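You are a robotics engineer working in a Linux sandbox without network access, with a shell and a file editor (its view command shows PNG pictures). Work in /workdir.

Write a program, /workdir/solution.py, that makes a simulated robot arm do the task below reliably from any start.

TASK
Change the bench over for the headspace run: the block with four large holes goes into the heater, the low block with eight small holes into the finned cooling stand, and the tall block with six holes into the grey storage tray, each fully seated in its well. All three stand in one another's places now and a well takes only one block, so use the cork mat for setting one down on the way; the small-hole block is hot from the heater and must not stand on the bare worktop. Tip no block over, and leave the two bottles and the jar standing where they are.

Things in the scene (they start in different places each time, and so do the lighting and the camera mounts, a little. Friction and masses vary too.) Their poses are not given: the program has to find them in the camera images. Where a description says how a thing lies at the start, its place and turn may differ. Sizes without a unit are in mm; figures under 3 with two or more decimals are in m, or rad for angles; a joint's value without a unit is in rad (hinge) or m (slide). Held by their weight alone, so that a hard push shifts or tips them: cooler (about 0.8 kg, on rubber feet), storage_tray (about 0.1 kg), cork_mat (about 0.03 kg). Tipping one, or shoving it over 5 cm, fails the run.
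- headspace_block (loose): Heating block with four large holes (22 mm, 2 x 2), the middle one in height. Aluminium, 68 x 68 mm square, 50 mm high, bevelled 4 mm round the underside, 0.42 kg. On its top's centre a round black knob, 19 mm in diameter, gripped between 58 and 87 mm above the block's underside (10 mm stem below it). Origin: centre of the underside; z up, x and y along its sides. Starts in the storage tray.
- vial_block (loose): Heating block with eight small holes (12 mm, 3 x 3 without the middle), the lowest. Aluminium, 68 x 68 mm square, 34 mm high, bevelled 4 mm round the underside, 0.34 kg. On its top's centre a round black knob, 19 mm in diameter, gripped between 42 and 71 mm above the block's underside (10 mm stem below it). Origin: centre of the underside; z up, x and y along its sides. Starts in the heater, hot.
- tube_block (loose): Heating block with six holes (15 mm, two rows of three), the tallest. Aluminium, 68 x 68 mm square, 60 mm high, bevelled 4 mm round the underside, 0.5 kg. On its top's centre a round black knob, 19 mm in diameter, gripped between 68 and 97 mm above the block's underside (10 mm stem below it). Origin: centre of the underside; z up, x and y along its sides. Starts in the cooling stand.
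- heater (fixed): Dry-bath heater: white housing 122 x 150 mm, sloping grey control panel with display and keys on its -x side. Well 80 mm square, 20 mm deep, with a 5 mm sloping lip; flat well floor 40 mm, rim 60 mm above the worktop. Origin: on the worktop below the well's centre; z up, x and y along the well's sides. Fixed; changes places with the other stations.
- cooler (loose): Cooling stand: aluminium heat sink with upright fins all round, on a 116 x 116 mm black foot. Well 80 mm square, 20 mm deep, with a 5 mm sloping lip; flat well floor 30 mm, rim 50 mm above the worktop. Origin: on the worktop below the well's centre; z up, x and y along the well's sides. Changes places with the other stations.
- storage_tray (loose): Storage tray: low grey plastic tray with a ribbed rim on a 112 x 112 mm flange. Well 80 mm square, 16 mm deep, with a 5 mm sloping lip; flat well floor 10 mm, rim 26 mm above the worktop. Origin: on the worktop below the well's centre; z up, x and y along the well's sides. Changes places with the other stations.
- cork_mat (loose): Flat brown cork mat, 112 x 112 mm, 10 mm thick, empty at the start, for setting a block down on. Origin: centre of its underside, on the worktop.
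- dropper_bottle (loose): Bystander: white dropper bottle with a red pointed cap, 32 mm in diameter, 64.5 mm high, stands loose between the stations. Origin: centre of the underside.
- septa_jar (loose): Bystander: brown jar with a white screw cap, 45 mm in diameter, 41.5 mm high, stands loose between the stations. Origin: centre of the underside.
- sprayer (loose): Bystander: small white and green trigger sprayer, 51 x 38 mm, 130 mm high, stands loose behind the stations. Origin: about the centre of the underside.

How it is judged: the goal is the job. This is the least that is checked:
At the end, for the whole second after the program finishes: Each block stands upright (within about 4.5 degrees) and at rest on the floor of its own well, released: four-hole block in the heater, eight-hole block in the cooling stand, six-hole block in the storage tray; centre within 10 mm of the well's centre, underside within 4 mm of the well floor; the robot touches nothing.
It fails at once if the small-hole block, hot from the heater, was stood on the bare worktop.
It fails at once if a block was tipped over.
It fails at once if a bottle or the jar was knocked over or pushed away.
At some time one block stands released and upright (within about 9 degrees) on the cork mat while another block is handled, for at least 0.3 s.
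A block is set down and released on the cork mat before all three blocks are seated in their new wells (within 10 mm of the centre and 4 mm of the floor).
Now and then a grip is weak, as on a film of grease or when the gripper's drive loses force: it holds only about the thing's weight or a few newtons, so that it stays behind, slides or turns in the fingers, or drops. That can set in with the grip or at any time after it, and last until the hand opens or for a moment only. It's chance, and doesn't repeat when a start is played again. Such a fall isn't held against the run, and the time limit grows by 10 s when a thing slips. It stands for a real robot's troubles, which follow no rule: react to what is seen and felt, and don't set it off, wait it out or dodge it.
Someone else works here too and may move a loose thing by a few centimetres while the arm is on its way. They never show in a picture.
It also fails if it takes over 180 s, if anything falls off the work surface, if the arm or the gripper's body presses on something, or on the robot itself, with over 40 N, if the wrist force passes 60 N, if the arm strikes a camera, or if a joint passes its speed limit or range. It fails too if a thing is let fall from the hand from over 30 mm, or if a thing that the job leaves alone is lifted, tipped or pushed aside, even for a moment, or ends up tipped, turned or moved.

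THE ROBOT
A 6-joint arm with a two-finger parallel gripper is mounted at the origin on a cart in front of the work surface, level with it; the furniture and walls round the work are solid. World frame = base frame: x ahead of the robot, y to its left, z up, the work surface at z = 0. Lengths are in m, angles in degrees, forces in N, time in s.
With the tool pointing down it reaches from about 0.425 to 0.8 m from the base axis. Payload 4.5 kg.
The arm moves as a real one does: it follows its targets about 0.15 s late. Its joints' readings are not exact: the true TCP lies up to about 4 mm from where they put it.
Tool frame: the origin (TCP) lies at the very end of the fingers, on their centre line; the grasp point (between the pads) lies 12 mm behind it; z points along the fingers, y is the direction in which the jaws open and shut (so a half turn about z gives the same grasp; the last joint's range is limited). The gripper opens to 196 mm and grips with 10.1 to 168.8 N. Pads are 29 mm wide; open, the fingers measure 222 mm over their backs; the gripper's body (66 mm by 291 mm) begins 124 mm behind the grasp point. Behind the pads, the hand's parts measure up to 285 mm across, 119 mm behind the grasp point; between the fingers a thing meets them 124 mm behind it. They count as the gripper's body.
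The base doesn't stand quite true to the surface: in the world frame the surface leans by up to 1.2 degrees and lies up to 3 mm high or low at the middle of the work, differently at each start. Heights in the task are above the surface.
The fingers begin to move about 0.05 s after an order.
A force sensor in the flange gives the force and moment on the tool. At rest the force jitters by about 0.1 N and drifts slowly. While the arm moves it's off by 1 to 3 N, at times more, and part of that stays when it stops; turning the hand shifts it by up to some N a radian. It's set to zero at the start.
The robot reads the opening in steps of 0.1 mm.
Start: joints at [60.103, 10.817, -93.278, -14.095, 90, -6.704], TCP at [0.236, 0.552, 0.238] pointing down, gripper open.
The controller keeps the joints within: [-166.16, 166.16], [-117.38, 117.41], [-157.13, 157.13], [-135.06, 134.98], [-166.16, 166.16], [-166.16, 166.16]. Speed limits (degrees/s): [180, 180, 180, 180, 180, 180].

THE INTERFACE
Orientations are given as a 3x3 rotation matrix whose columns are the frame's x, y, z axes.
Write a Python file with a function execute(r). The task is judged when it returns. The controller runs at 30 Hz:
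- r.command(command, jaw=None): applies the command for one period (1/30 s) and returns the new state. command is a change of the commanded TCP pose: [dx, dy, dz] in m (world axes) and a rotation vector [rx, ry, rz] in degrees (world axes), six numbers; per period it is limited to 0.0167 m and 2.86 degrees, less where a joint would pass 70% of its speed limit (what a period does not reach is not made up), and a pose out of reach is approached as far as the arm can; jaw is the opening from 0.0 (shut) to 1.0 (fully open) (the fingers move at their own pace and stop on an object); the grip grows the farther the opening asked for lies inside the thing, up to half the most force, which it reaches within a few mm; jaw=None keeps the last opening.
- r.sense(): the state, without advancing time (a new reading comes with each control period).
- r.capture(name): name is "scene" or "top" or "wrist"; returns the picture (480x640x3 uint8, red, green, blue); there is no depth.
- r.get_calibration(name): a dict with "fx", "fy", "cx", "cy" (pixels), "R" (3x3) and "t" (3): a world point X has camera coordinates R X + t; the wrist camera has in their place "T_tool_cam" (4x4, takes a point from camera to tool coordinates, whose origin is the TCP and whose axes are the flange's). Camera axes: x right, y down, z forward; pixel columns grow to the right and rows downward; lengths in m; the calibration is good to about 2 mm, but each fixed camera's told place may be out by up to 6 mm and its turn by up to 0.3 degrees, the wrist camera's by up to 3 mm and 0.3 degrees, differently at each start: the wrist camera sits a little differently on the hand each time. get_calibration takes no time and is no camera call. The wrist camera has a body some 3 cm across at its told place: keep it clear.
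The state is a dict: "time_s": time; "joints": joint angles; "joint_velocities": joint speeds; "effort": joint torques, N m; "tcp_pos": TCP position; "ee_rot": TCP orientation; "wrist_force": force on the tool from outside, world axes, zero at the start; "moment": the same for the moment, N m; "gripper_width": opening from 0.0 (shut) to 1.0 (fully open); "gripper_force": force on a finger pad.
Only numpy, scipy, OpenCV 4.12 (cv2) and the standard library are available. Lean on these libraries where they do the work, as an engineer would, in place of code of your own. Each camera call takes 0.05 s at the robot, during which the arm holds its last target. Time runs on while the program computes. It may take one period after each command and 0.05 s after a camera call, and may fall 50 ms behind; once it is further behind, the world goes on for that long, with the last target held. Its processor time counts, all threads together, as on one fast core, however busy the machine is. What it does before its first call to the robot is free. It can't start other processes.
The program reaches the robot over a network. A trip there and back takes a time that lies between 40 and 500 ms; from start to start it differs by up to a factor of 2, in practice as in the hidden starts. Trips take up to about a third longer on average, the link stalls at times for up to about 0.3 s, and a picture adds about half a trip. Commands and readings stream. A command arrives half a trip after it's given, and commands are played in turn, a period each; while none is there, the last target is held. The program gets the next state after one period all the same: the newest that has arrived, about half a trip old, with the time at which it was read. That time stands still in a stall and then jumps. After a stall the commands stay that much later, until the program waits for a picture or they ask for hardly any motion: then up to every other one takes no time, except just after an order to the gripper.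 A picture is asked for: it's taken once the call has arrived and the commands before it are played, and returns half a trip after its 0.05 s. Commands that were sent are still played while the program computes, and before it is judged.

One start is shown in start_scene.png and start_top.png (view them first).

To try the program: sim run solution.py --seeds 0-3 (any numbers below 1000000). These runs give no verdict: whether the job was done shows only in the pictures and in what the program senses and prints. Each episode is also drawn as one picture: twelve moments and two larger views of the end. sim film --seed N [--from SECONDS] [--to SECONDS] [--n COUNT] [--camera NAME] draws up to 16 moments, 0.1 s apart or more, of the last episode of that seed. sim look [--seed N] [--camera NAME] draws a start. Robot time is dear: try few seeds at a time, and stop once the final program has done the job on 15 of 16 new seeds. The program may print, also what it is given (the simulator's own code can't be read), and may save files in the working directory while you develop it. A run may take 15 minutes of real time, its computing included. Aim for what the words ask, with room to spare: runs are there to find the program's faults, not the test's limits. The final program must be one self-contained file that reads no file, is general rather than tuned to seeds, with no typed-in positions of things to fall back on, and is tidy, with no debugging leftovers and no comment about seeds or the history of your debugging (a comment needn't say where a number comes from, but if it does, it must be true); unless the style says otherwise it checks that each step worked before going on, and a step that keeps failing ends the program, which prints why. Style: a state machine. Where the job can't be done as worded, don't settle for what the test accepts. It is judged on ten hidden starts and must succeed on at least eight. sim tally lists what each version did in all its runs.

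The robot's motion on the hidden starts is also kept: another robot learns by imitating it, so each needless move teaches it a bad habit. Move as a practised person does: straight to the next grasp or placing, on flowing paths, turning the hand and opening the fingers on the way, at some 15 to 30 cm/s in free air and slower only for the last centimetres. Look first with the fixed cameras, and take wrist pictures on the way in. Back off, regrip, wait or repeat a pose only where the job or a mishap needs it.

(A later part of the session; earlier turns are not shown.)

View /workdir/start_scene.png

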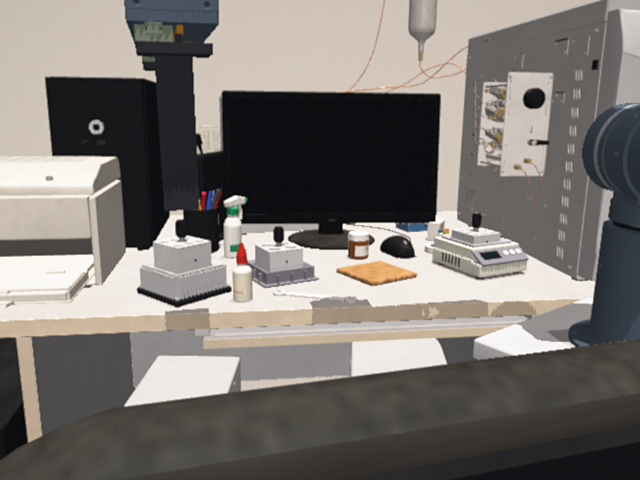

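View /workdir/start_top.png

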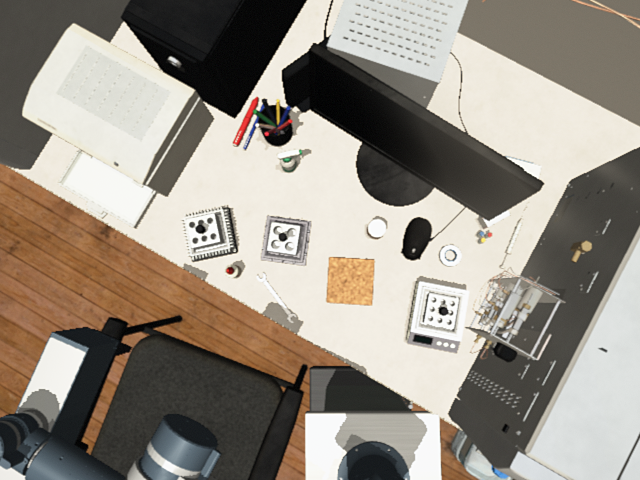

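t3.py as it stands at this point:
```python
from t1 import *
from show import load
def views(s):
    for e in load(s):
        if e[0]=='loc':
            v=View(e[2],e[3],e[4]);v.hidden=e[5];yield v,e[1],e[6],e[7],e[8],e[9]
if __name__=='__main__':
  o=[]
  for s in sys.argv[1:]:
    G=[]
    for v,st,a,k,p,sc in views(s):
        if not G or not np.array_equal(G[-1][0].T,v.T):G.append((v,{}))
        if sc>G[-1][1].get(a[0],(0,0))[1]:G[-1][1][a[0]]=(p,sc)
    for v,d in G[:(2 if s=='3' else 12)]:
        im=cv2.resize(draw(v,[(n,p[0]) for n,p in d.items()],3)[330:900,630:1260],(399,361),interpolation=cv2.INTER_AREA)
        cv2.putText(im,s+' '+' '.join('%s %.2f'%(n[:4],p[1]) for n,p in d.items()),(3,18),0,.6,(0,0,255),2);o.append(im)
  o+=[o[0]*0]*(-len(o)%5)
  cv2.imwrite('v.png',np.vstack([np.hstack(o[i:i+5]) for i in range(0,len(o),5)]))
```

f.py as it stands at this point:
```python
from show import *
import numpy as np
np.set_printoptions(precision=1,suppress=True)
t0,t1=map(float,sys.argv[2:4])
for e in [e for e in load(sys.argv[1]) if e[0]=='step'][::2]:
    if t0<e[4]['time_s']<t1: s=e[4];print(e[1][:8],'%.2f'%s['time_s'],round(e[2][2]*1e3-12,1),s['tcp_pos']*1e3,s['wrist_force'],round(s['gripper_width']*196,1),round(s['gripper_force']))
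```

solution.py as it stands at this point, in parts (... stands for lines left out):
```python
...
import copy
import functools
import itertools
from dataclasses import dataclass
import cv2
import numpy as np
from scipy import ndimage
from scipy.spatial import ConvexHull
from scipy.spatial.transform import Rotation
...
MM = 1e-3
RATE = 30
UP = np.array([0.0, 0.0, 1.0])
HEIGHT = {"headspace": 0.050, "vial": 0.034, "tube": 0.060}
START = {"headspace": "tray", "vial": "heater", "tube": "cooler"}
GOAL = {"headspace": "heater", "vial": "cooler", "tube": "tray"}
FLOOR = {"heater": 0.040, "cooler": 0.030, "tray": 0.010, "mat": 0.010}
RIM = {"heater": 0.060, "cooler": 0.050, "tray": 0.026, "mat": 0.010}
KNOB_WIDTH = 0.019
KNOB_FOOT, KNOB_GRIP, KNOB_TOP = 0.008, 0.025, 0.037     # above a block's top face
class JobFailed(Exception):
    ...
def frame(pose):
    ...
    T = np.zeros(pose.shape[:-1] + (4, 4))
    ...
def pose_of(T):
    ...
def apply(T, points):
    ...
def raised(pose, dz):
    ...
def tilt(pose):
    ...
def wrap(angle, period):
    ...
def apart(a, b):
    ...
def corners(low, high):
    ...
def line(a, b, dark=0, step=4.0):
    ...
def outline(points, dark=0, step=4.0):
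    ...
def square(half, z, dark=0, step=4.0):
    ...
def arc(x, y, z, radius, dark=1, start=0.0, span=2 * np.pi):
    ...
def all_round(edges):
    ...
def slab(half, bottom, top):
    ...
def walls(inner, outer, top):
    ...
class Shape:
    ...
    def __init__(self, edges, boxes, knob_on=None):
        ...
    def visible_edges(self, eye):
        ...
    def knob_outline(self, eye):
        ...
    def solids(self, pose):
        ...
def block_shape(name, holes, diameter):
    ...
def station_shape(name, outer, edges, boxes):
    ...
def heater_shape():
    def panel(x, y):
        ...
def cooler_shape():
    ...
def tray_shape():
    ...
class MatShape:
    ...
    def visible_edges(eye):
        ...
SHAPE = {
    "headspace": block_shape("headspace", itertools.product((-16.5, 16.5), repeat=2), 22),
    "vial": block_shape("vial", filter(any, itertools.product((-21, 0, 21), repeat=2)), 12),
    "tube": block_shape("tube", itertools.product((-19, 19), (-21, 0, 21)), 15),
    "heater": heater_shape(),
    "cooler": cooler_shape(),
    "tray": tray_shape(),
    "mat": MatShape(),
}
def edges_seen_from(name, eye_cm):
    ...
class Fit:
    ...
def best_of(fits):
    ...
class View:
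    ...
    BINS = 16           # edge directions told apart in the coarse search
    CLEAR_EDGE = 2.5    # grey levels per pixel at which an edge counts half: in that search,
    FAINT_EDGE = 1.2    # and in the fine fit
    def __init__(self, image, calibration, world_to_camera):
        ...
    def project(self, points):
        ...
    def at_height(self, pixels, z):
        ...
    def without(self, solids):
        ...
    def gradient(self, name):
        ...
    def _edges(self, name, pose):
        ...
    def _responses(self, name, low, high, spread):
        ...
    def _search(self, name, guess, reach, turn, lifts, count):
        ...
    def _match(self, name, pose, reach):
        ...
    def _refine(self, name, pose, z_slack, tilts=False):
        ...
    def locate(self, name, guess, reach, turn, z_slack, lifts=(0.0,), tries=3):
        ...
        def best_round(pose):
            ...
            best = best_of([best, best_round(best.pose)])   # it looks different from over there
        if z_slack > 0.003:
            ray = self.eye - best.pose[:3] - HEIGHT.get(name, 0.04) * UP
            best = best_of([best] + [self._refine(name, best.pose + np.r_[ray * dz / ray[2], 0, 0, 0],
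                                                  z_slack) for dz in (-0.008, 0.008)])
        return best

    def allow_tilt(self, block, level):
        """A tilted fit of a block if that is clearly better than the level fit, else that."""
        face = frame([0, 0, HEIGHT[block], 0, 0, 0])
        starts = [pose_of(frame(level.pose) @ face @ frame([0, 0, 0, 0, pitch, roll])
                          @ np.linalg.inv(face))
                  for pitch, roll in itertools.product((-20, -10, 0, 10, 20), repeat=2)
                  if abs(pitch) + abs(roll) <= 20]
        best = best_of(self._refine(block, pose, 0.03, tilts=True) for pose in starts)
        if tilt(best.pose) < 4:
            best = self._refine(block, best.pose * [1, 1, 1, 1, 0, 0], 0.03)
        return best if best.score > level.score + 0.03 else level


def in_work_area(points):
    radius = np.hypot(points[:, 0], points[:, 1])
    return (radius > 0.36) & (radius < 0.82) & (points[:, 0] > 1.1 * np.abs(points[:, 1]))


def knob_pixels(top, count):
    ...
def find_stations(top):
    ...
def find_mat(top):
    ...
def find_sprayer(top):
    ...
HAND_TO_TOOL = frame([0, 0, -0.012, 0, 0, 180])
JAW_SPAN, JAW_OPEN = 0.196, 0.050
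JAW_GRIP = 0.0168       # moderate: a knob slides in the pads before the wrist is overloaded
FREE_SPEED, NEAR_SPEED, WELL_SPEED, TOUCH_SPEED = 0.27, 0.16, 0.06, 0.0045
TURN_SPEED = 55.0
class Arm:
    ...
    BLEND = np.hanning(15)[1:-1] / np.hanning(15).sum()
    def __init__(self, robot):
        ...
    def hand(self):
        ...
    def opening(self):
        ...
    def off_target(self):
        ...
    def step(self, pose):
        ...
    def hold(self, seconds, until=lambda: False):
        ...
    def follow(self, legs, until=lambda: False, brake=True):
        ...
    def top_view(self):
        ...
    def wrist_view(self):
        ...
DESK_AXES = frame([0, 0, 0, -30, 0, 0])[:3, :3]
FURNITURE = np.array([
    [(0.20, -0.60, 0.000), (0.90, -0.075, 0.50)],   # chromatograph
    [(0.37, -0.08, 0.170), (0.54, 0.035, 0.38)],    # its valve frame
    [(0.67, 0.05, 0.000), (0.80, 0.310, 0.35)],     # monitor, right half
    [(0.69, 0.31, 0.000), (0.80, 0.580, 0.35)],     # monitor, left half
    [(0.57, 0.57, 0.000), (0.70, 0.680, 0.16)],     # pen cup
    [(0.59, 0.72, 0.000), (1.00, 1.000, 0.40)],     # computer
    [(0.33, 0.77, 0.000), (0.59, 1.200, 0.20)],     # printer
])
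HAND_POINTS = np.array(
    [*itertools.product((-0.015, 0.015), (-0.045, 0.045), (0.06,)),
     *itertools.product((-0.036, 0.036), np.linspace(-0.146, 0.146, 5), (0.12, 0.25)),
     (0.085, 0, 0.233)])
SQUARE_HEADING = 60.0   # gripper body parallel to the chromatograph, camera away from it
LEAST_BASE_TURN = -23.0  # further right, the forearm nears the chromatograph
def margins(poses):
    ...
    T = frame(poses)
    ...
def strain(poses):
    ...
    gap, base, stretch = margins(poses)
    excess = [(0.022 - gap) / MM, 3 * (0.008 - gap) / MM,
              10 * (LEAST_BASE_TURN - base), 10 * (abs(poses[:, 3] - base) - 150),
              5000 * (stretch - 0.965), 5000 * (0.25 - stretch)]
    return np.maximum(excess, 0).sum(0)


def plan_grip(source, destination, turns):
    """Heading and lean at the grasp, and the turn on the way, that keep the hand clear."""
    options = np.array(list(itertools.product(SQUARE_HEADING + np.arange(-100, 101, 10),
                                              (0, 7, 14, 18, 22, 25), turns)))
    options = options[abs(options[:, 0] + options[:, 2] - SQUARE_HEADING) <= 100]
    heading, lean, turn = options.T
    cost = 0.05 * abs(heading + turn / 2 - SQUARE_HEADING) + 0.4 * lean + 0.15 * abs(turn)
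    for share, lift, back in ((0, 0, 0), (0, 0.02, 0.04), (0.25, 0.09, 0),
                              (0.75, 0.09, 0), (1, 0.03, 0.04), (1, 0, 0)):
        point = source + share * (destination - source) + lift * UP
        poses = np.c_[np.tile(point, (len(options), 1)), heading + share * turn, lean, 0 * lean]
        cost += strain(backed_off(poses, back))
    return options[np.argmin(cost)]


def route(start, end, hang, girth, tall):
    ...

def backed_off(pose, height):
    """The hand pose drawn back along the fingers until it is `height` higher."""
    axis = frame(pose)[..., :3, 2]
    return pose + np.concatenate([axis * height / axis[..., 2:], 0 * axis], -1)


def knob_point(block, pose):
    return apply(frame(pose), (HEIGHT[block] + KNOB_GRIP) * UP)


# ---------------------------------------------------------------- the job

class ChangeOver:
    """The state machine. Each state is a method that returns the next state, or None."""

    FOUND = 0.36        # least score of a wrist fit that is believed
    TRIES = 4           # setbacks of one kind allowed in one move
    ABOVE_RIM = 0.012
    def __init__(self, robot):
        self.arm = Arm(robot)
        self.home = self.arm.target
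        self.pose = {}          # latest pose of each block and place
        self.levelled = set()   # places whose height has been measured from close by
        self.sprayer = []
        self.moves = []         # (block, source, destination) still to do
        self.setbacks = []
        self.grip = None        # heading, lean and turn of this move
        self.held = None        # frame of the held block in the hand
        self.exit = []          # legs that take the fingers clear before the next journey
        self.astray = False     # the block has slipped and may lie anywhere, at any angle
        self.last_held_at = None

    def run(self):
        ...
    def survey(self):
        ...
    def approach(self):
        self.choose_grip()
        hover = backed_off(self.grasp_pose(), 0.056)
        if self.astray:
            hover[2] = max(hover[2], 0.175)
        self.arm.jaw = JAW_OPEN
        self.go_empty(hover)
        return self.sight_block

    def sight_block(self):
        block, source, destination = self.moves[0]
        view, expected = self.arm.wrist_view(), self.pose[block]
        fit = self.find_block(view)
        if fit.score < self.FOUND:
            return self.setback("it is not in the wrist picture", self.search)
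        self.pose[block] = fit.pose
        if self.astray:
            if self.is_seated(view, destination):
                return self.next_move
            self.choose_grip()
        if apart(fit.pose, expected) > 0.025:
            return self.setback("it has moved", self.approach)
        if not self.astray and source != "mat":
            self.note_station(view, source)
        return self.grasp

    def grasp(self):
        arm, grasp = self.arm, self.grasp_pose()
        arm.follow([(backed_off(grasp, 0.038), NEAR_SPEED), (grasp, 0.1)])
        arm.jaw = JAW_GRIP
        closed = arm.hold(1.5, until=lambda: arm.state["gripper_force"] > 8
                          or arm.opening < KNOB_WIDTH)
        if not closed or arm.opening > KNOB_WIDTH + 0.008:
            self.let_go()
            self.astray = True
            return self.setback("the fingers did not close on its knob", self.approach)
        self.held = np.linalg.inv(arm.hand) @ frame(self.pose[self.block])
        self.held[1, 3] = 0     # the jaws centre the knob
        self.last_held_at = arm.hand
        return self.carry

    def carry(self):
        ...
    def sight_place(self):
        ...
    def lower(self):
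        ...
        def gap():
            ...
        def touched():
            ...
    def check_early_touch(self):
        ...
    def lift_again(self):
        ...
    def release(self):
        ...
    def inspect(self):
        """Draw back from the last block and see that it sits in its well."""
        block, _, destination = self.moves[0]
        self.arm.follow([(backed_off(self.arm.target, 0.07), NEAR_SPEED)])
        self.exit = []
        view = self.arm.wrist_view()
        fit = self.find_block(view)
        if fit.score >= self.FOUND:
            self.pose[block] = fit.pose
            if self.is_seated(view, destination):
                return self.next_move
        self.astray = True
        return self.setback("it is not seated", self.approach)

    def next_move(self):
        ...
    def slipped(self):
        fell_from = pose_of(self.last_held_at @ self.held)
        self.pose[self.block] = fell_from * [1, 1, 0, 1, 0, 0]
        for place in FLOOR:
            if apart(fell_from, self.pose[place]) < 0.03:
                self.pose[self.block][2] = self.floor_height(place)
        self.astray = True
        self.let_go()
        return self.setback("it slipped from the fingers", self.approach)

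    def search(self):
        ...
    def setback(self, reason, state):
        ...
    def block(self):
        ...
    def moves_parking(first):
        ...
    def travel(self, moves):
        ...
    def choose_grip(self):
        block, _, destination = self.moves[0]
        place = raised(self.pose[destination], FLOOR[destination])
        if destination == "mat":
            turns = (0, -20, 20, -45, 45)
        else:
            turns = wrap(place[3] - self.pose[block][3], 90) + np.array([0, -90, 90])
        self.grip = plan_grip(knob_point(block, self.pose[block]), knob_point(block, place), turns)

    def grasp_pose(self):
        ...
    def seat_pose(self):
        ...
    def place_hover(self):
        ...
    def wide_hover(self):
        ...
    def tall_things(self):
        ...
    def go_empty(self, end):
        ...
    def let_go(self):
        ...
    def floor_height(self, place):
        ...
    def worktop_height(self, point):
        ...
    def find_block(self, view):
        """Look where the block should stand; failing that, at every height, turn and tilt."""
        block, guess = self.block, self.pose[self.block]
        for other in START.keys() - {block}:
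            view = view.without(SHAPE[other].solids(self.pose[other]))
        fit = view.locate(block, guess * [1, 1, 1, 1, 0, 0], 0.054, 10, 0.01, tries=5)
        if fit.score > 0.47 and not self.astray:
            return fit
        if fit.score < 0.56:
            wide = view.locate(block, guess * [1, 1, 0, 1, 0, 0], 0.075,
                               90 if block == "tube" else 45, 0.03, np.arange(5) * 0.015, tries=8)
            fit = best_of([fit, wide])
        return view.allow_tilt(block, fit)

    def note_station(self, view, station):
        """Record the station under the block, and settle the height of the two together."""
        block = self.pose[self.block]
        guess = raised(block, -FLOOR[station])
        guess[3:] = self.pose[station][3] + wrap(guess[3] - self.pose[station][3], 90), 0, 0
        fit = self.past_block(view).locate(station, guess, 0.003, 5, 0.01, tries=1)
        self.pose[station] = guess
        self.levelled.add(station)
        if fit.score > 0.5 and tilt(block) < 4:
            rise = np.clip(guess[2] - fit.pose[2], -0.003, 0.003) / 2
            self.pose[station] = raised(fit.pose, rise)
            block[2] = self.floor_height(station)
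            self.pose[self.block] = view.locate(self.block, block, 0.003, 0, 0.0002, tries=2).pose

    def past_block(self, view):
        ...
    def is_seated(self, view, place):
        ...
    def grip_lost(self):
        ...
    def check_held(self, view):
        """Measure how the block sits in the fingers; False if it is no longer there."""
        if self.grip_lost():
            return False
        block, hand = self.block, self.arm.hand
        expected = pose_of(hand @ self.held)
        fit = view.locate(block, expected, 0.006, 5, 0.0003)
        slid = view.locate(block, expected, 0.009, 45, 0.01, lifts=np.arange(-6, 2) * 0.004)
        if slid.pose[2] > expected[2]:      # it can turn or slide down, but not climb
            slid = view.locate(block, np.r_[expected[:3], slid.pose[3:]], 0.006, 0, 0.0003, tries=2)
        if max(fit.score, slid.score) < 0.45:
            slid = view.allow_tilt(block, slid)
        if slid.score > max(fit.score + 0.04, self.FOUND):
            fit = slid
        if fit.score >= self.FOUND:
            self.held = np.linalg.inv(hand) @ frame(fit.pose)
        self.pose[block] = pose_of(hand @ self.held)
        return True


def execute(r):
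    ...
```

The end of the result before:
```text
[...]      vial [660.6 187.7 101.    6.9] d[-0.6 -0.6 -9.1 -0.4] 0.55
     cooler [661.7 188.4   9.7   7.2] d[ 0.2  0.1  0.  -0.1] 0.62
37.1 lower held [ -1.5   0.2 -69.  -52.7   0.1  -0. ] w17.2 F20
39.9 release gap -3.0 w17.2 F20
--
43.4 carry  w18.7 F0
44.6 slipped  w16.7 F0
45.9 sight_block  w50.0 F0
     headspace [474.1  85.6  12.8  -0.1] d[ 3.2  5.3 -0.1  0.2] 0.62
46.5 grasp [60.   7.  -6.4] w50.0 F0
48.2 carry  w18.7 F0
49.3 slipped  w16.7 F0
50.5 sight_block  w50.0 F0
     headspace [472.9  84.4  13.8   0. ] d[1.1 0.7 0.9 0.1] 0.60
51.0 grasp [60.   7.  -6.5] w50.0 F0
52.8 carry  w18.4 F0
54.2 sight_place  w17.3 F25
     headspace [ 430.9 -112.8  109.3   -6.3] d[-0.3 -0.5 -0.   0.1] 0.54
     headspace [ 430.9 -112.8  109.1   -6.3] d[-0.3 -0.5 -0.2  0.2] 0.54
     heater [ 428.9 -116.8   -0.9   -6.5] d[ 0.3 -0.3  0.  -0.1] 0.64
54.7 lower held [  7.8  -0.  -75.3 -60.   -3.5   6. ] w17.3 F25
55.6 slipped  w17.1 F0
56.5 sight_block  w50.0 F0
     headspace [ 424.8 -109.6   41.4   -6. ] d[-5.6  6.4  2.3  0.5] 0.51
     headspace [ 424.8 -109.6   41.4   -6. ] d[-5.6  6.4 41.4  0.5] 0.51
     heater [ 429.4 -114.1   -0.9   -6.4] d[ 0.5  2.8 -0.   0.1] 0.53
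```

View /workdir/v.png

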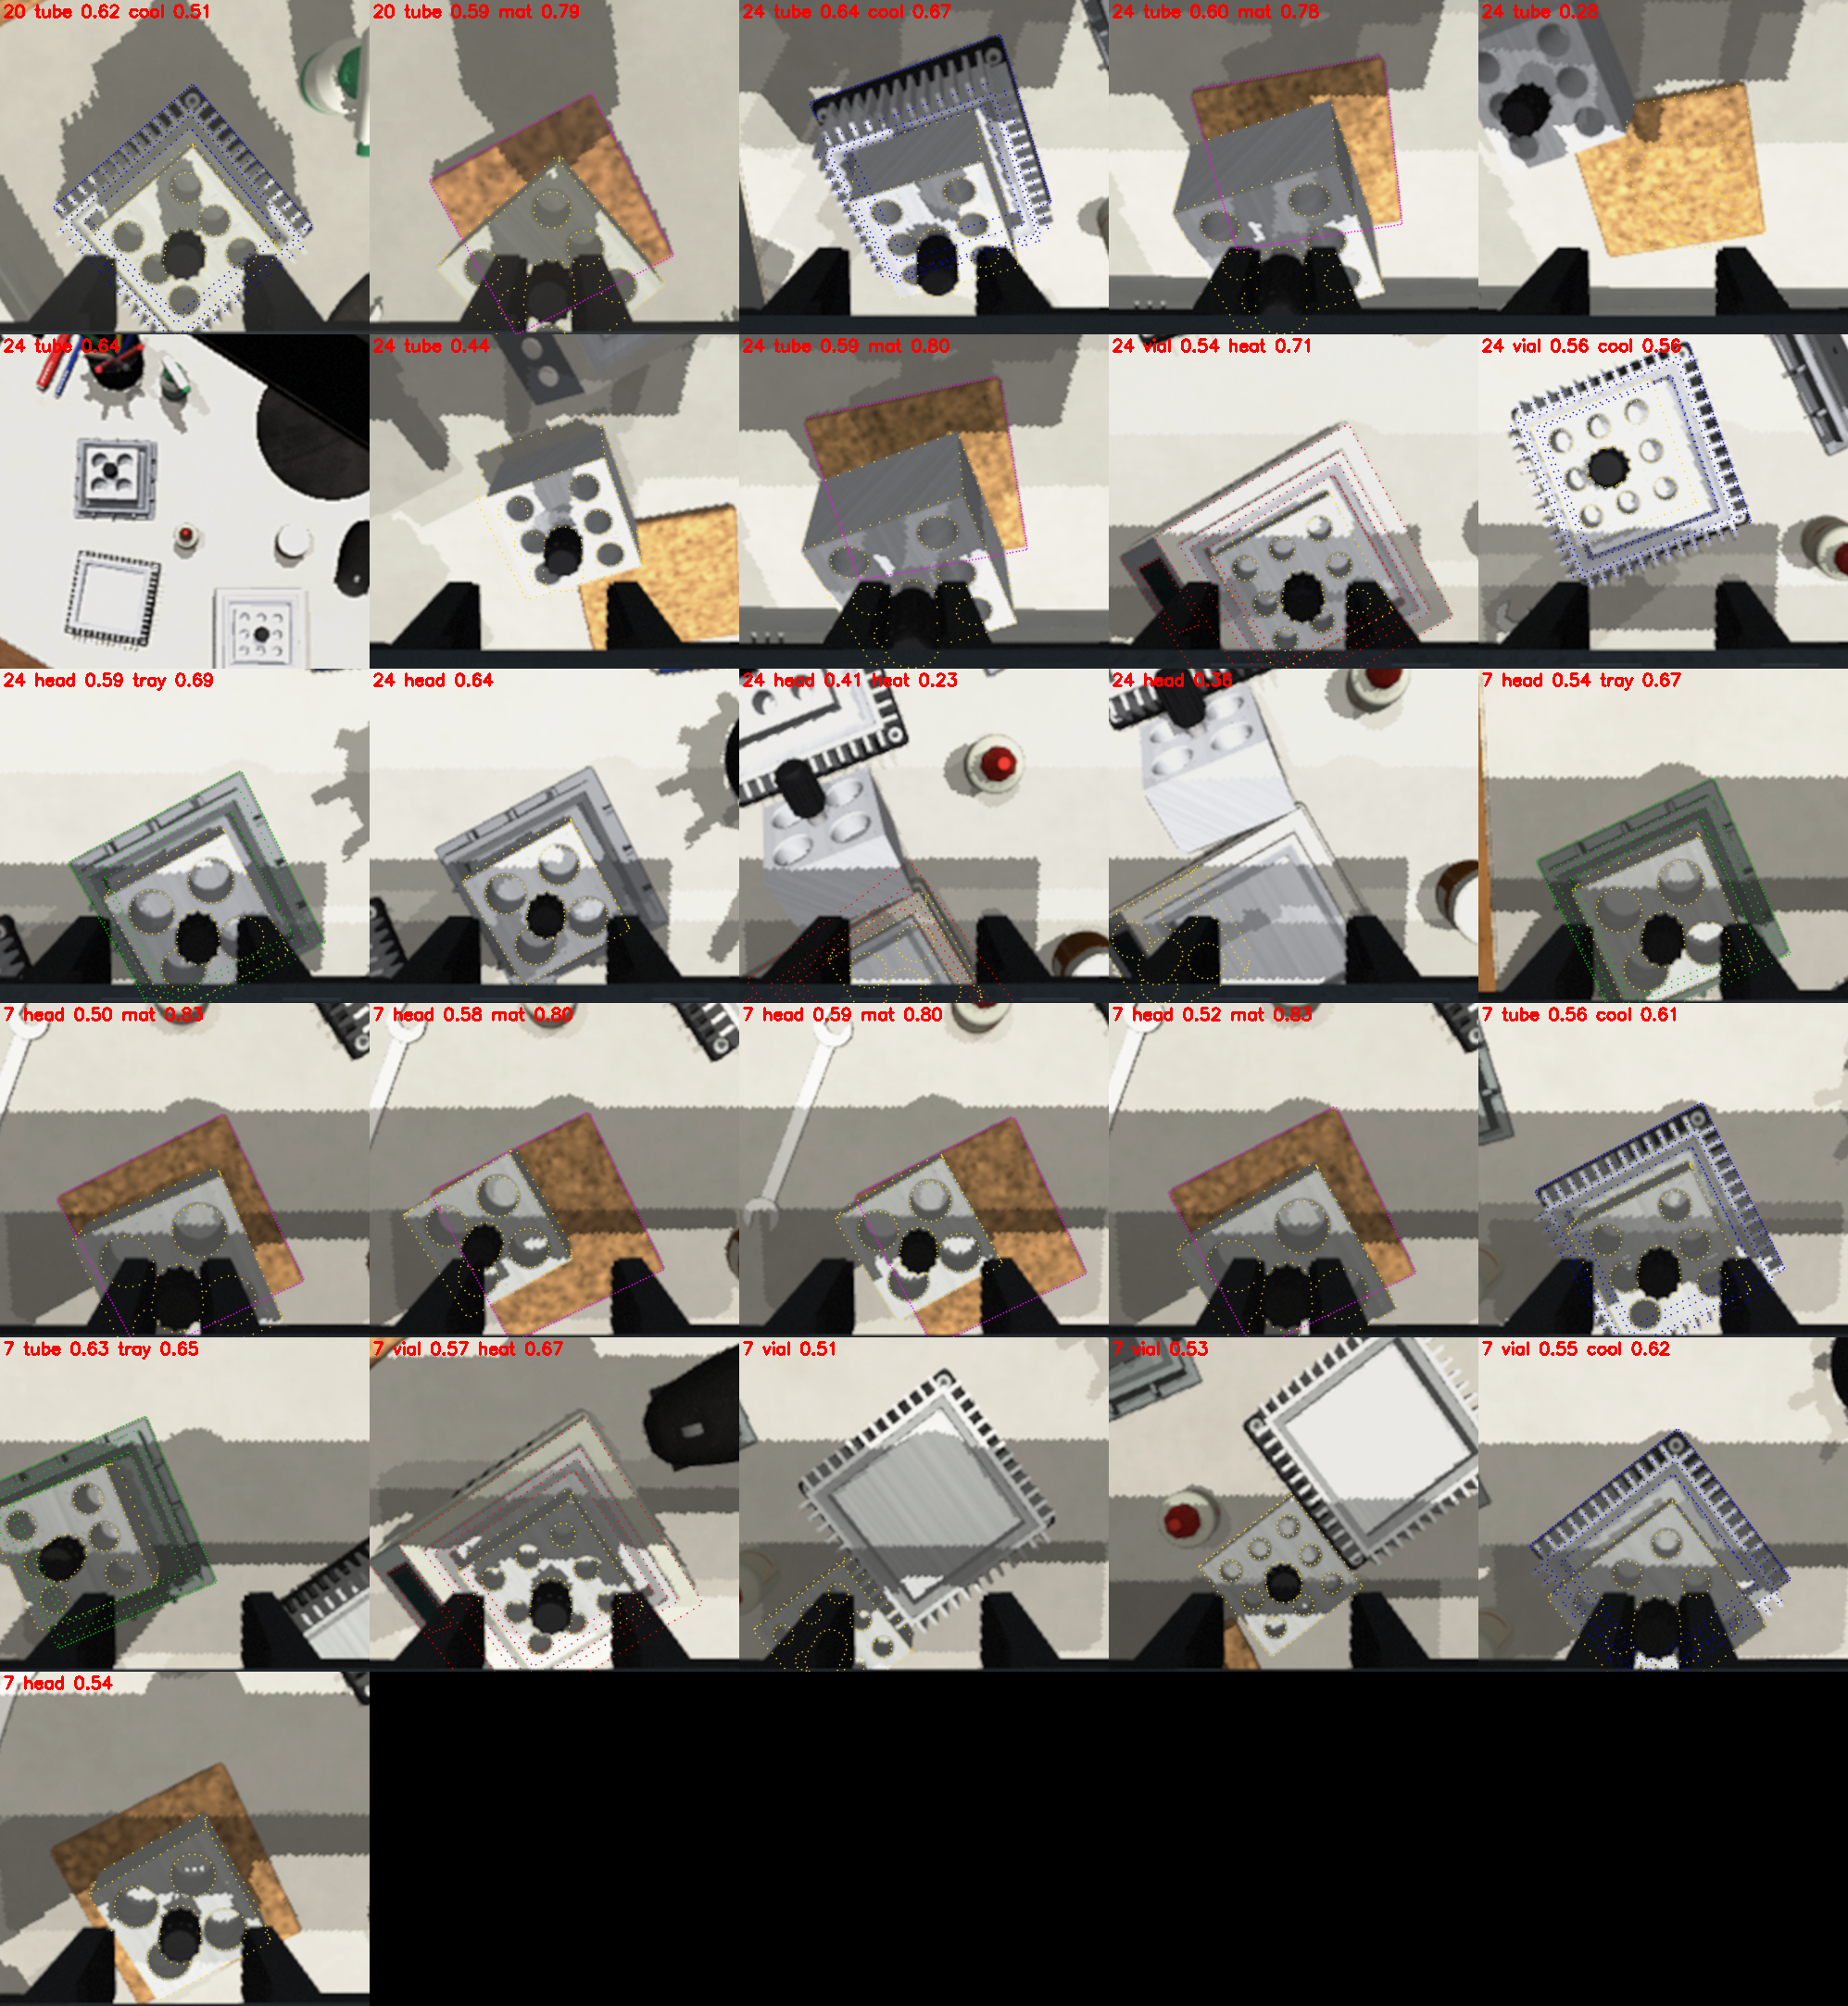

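```bash
cd /workdir; python3 - <<'E'
s=open('p1.py').read()
a=s.index("    def allow_tilt");b=s.index("def in_work_area")
s=s[:a]+'''    def locate_by_knob(self, block, knobs):
        """Best fit of a block, at any turn and tilt, whose knob is near one of these points."""
        leans = [(0, 0)] + list(itertools.product(range(0, 360, 45), (16, 34)))
        grip = (HEIGHT[block] + KNOB_GRIP) * UP
        starts = []
        for (towards, lean), yaw in itertools.product(leans, range(0, SYMMETRY[block], 15)):
            turn = Rotation.from_euler("ZYZ", [towards, lean, yaw - 45 - towards], degrees=True)
            for knob in knobs:
                pose = np.r_[knob - turn.apply(grip), turn.as_euler("ZYX", degrees=True)]
                match = self._match(block, pose, 4)
                if match is not None:
                    starts.append(Fit(pose, match[-1].sum() / (len(match[-1]) + 10)))
        starts.sort(key=lambda fit: -fit.score)
        best = best_of(self._refine(block, start.pose, 0.03, tilts=True) for start in starts[:16])
        return self._refine(block, best.pose, 0.03, tilts=True)

    def dark(self):
        """Where the picture is about as black as a knob."""
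        level = self.image.max(2)
        darkest, bright = np.percentile(level[::4, ::4], (0.5, 90))
        return level < darkest + 0.2 * (bright - darkest)

    def shows_knob(self, block, pose):
        u, v = np.round(self.project(knob_point(block, pose))).astype(int)
        patch = (self.dark() & (self.hidden == 0))[max(v - 4, 0):v + 5, max(u - 4, 0):u + 5]
        return min(u, v) > 0 and patch.sum() > 50

    def dark_spots(self):
        """Centres of the black patches that have a knob's size from close by."""
        disc = cv2.getStructuringElement(cv2.MORPH_ELLIPSE, (15, 15))
        mask = (self.dark() & (self.hidden == 0)).astype(np.uint8)
        _, _, stats, centres = cv2.connectedComponentsWithStats(
            cv2.morphologyEx(mask, cv2.MORPH_OPEN, disc))
        return centres[stats[:, cv2.CC_STAT_AREA] < 1600]


def knob_point(block, pose):
    return apply(frame(pose), (HEIGHT[block] + KNOB_GRIP) * UP)


'''+s[b:]
s=s.replace('START = {','SYMMETRY = {"headspace": 90, "vial": 90, "tube": 180}    # turn that repeats the holes\nSTART = {')
open('p1.py','w').write(s)
s=open('p2.py').read()
s=s.replace('''def knob_point(block, pose):
    return apply(frame(pose), (HEIGHT[block] + KNOB_GRIP) * UP)


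''','')
a=s.index("        if fit.score > 0.47 and");b=s.index("    def note_station")
s=s[:a]+'''        fits = [fit] if view.shows_knob(block, fit.pose) or fit.score > 0.48 else []
        if best_of(fits).score > (0.57 if self.astray else 0.45):
            return fit
        spots = [np.vstack([view.at_height(pixel, HEIGHT[block] + KNOB_GRIP + z)
                            for z in (0.005, 0.03, 0.055)]) for pixel in view.dark_spots()]
        for knobs in sorted(spots, key=lambda knobs: apart(knobs[1], guess))[:3]:
            fit = view.locate_by_knob(block, knobs)
            if view.shows_knob(block, fit.pose):
                fits.append(fit)
            if best_of(fits).score > 0.5:
                break
        return best_of(fits)

'''+s[b:]
s=s.replace("failing that, at every height, turn and tilt","failing that, round any knob in sight")
s=s.replace('''        if max(fit.score, slid.score) < 0.45:
            slid = view.allow_tilt(block, slid)
''','''        if max(fit.score, slid.score) < 0.42:
            knob = knob_point(block, expected)
            swung = view.locate_by_knob(block, [knob, knob - 0.012 * UP])
            if swung.score > slid.score + 0.08:
                slid = swung
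''')
s=s.replace('''        fell_from = pose_of(self.last_held_at @ self.held)
''','''        landing = pose_of(self.last_held_at @ self.held)
        landing[:2] += (self.arm.hand - self.last_held_at)[:2, 3] / 2   # it flies on a little
''').replace("fell_from","landing")
s=s.replace("def plan_grip(source, destination, turns):","def plan_grip(source, destination, headings, turns):").replace('''SQUARE_HEADING + np.arange(-100, 101, 10),
                                              (0, 7''','headings, (0, 7')
s=s.replace('''        self.grip = plan_grip(knob_point(block, self.pose[block]), knob_point(block, place), turns)
''','''        headings = SQUARE_HEADING + np.arange(-100, 101, 10)
        if tilt(self.pose[block]) > 12:     # keep the long gripper body level
            axis = frame(self.pose[block])[:3, 2]
            towards = np.degrees(np.arctan2(axis[1], axis[0]))
            headings = headings[abs(wrap(headings - towards, 180)) < 20]
        self.grip = plan_grip(knob_point(block, self.pose[block]), knob_point(block, place),
                              headings, turns)
        if tilt(self.pose[block]) > 55 or strain(self.grasp_pose()[None])[0] > 200:
            raise JobFailed(f"the {block} block lies where the hand cannot safely take it")
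''')
s=s.replace("self.grip = None  ","self.grip = None  ")
s=s.replace('''        if not closed or arm.opening > KNOB_WIDTH + 0.008:''','''        if not closed or arm.opening > KNOB_WIDTH + 0.012:''')
s=s.replace('''            hover[2] = max(hover[2], 0.175)
''','''            hover = backed_off(hover, max(0, min(0.175 - hover[2], 0.05)))
''')
s=s.replace('''self.pose[block] = fit.pose
        if self.astray:''','''self.pose[block] = fit.pose
        self.astray |= tilt(fit.pose) > 4
        if self.astray:''')
open('p2.py','w').write(s)
E
cat p1.py p2.py > solution.py
cat > t6.py <<'E'
from t3 import *
import solution
o=[]
for s in('24','7'):
  for v,st,a,k,p,sc in views(s):
    if st!='sight_block' or a[2]!=.054:continue
    j=solution.ChangeOver.__new__(solution.ChangeOver);j.moves=[(a[0],0,0)];j.astray=True
    j.pose={n:np.array([1.,0,-1,0,0,0]) for n in START};j.pose[a[0]]=a[1]; v.without=lambda x,v=v:v
    t=time.process_time();f=j.find_block(v);t=time.process_time()-t
    print(s,a[0],round(sc,2),f.pose,round(f.score,2),v.shows_knob(a[0],f.pose),len(v.dark_spots()),round(t,1))
    im=cv2.resize(draw(v,[(a[0],f.pose)] if f.score else [],2)[0:640,300:1000],(399,365),interpolation=cv2.INTER_AREA);cv2.putText(im,'%.2f'%f.score,(3,18),0,.7,(0,0,255),2);o.append(im)
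o+=[o[0]*0]*(-len(o)%5)
cv2.imwrite('v.png',np.vstack([np.hstack(o[i:i+5]) for i in range(0,len(o),5)]))
print([(s,a[0]) for s in range(1,14) for v,st,a,k,p,sc in views(s) if a[0] in START and a[2]==.054 and not v.shows_knob(a[0],p)])
E
OPENBLAS_NUM_THREADS=1 python3 t6.py; python3 f.py 7 48.1 49.3;python3 f.py 13 4.6 5.8
```

View /workdir/v.png

```text
24 tube 0.64 [  0.509   0.229   0.031 -10.383  -0.     -0.   ] 0.64 True 1 0.1
24 tube 0.28 [  0.355  -0.094  -0.001 -10.38   -0.785  -2.849] 0.44 True 1 0.6
24 tube 0.44 [ 0.354 -0.102 -0.001 -9.227 -0.431 -9.448] 0.72 True 3 0.5
24 vial 0.54 [ 0.46   0.029  0.041 -1.429 -0.    -0.   ] 0.54 True 1 0.3
24 vial 0.56 [ 0.506  0.234  0.034 -9.438  0.135  0.884] 0.57 True 3 0.4
24 headspace 0.59 [ 0.676  0.227  0.017 -1.752  0.     0.   ] 0.59 True 6 0.1
24 headspace 0.64 [ 0.674  0.227  0.016 -1.094  0.     0.   ] 0.64 True 5 0.1
24 headspace 0.41 [  0.49    0.147   0.031 -16.263   5.804 -16.561] 0.24 True 2 0.7
24 headspace 0.36 [ 0.495  0.199  0.041 -6.534  7.092 32.881] 0.28 True 2 0.7
24 headspace 0.28 [  0.494   0.138   0.012  -9.387  -4.253 -20.206] 0.26 True 4 0.9
24 headspace 0.42 [  0.496   0.127   0.03   -9.113  -4.033 -35.539] 0.3 True 2 0.6
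24 headspace 0.51 [ 0.522  0.254  0.087 -9.638  0.    -0.   ] 0.51 False 1 0.4
24 headspace 0.4 [  0.466   0.464   0.055 -30.397  16.596   4.735] 0.19 True 1 0.4
24 headspace 0.48 [  0.435   0.529  -0.002 -30.729   1.024   3.067] 0.21 True 2 0.7
7 headspace 0.54 [ 0.547  0.336  0.019 -6.617 -0.     0.   ] 0.54 True 2 0.3
7 headspace 0.58 [ 0.446  0.106  0.014  0.125 -0.    -0.   ] 0.58 False 3 0.1
7 headspace 0.59 [ 0.446  0.106  0.014 -0.233  0.    -0.   ] 0.59 True 3 0.1
7 tube 0.56 [ 0.661  0.188  0.037  6.026 -0.106  0.356] 0.56 True 2 0.5
7 tube 0.63 [ 0.536  0.339  0.017 -8.105  0.     0.   ] 0.63 True 2 0.1
7 vial 0.57 [ 0.427 -0.118  0.041 -6.575 -0.177  0.095] 0.57 True 1 0.3
7 vial 0.5 [0.571 0.146 0.008 6.924 0.    0.   ] 0.5 False 2 0.4
7 vial 0.53 [ 0.571  0.145  0.007  7.361 -0.455 -1.352] 0.56 True 4 0.4
7 headspace 0.54 [ 0.474  0.083  0.013 -0.136 -0.63   0.446] 0.55 True 3 0.3
7 headspace 0.62 [ 0.474  0.086  0.013 -0.058 -0.    -0.   ] 0.62 True 5 0.1
7 headspace 0.6 [ 0.473  0.084  0.014  0.038 -0.     0.   ] 0.6 True 5 0.1
7 headspace 0.51 [ 0.425 -0.111  0.04  -6.063 -0.078 -1.519] 0.55 True 2 0.3
[(1, 'vial'), (5, 'tube'), (5, 'vial'), (6, 'tube'), (7, 'headspace'), (7, 'vial'), (9, 'tube'), (9, 'vial'), (9, 'vial'), (10, 'headspace')]
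grasp 48.12 75.8 [473.7  85.1  76.7] [-0.2  0.1  0. ] 29.5 0
grasp 48.17 75.8 [473.7  85.   76.6] [-0.1  0.3  0.1] 20.6 0
carry 48.24 75.8 [473.7  85.   76.6] [ 1.1 -0.2 -0.5] 17.8 5
carry 48.28 76.5 [473.7  85.   76.6] [ 0.7  0.2 -0.3] 17.4 21
carry 48.38 79.0 [473.7  84.9  76.6] [0.8 0.7 0.4] 17.3 25
carry 48.45 84.7 [473.7  84.9  76.6] [0.3 0.7 0.6] 17.3 25
carry 48.52 94.3 [473.7  84.9  76.6] [0.4 0.9 1.4] 17.6 16
carry 48.58 107.5 [473.7  84.9  76.6] [0.1 0.8 1. ] 17.6 15
carry 48.64 122.7 [473.6  84.9  76.6] [2.  0.6 0.2] 17.6 14
carry 48.69 137.5 [472.9  84.6  76.8] [ 1.2  0.7 -3.2] 17.6 14
carry 48.77 149.4 [472.1  84.3  79.9] [ 1.  -0.7 -3.9] 17.6 14
carry 48.81 156.9 [472.1  84.   83.6] [ 0.4 -0.5 -4.3] 17.4 14
carry 48.92 160.7 [471.6  81.8  99.2] [-1.4 -0.3 -3.9] 17.0 0
carry 48.98 162.6 [471.6  78.7 112.8] [ 0.8 -0.9 -0.2] 16.9 0
carry 49.06 163.8 [470.9  72.8 129.1] [ 0.7  1.1 -0.7] 16.9 0
carry 49.12 164.7 [469.7  65.9 140.4] [0.2 0.8 0.4] 16.7 0
carry 49.19 165.2 [467.3  53.6 151.4] [1.5 1.1 1.3] 16.7 0
carry 49.23 165.4 [465.6  45.1 155.7] [ 0.2  2.7 -0.4] 16.7 0
grasp 4.64 91.6 [588.5 374.4  92. ] [0.5 0.8 0.5] 27.8 0
grasp 4.71 91.6 [588.5 374.5  92. ] [0.3 0.8 0.6] 19.5 0
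carry 4.78 91.6 [588.5 374.5  91.9] [0.1 0.8 0.7] 17.6 15
carry 4.84 92.2 [588.5 374.5  91.9] [0.4 0.5 0.8] 17.4 24
carry 4.88 94.8 [588.5 374.5  91.9] [0.1 1.1 0.7] 17.3 25
carry 4.94 100.1 [588.5 374.5  91.9] [-0.1  0.3  1.8] 17.3 25
carry 5.04 108.2 [588.5 374.5  91.9] [-0.6  0.1  2.6] 17.3 25
carry 5.10 118.0 [588.5 374.5  91.9] [-0.3  0.4  3. ] 17.3 25
carry 5.17 127.5 [588.5 374.5  91.9] [-0.2  0.2  3.1] 17.3 25
carry 5.23 135.3 [588.5 374.5  91.9] [0.1 0.7 2.5] 17.3 25
carry 5.29 140.9 [588.4 374.4  91.9] [2.  1.8 1.8] 17.3 25
carry 5.38 144.4 [587.2 373.7  92.7] [ 0.9  0.3 -3.8] 17.3 25
carry 5.44 146.6 [587.  373.6  96.6] [-0.4  1.6 -4.8] 17.3 23
carry 5.51 148.2 [587.3 373.6 104. ] [ 0.3  1.7 -2.7] 17.3 17
carry 5.55 149.4 [587.4 373.4 109.9] [ 0.5  1.6 -1.1] 17.2 10
carry 5.62 150.3 [586.8 371.4 119.7] [0.7 3.6 0.5] 16.9 0
carry 5.72 150.9 [583.4 362.4 133.5] [2.1 2.9 0.4] 16.9 0
carry 5.77 151.2 [580.  354.6 138.5] [ 2.5  2.9 -0.3] 16.9 0
```

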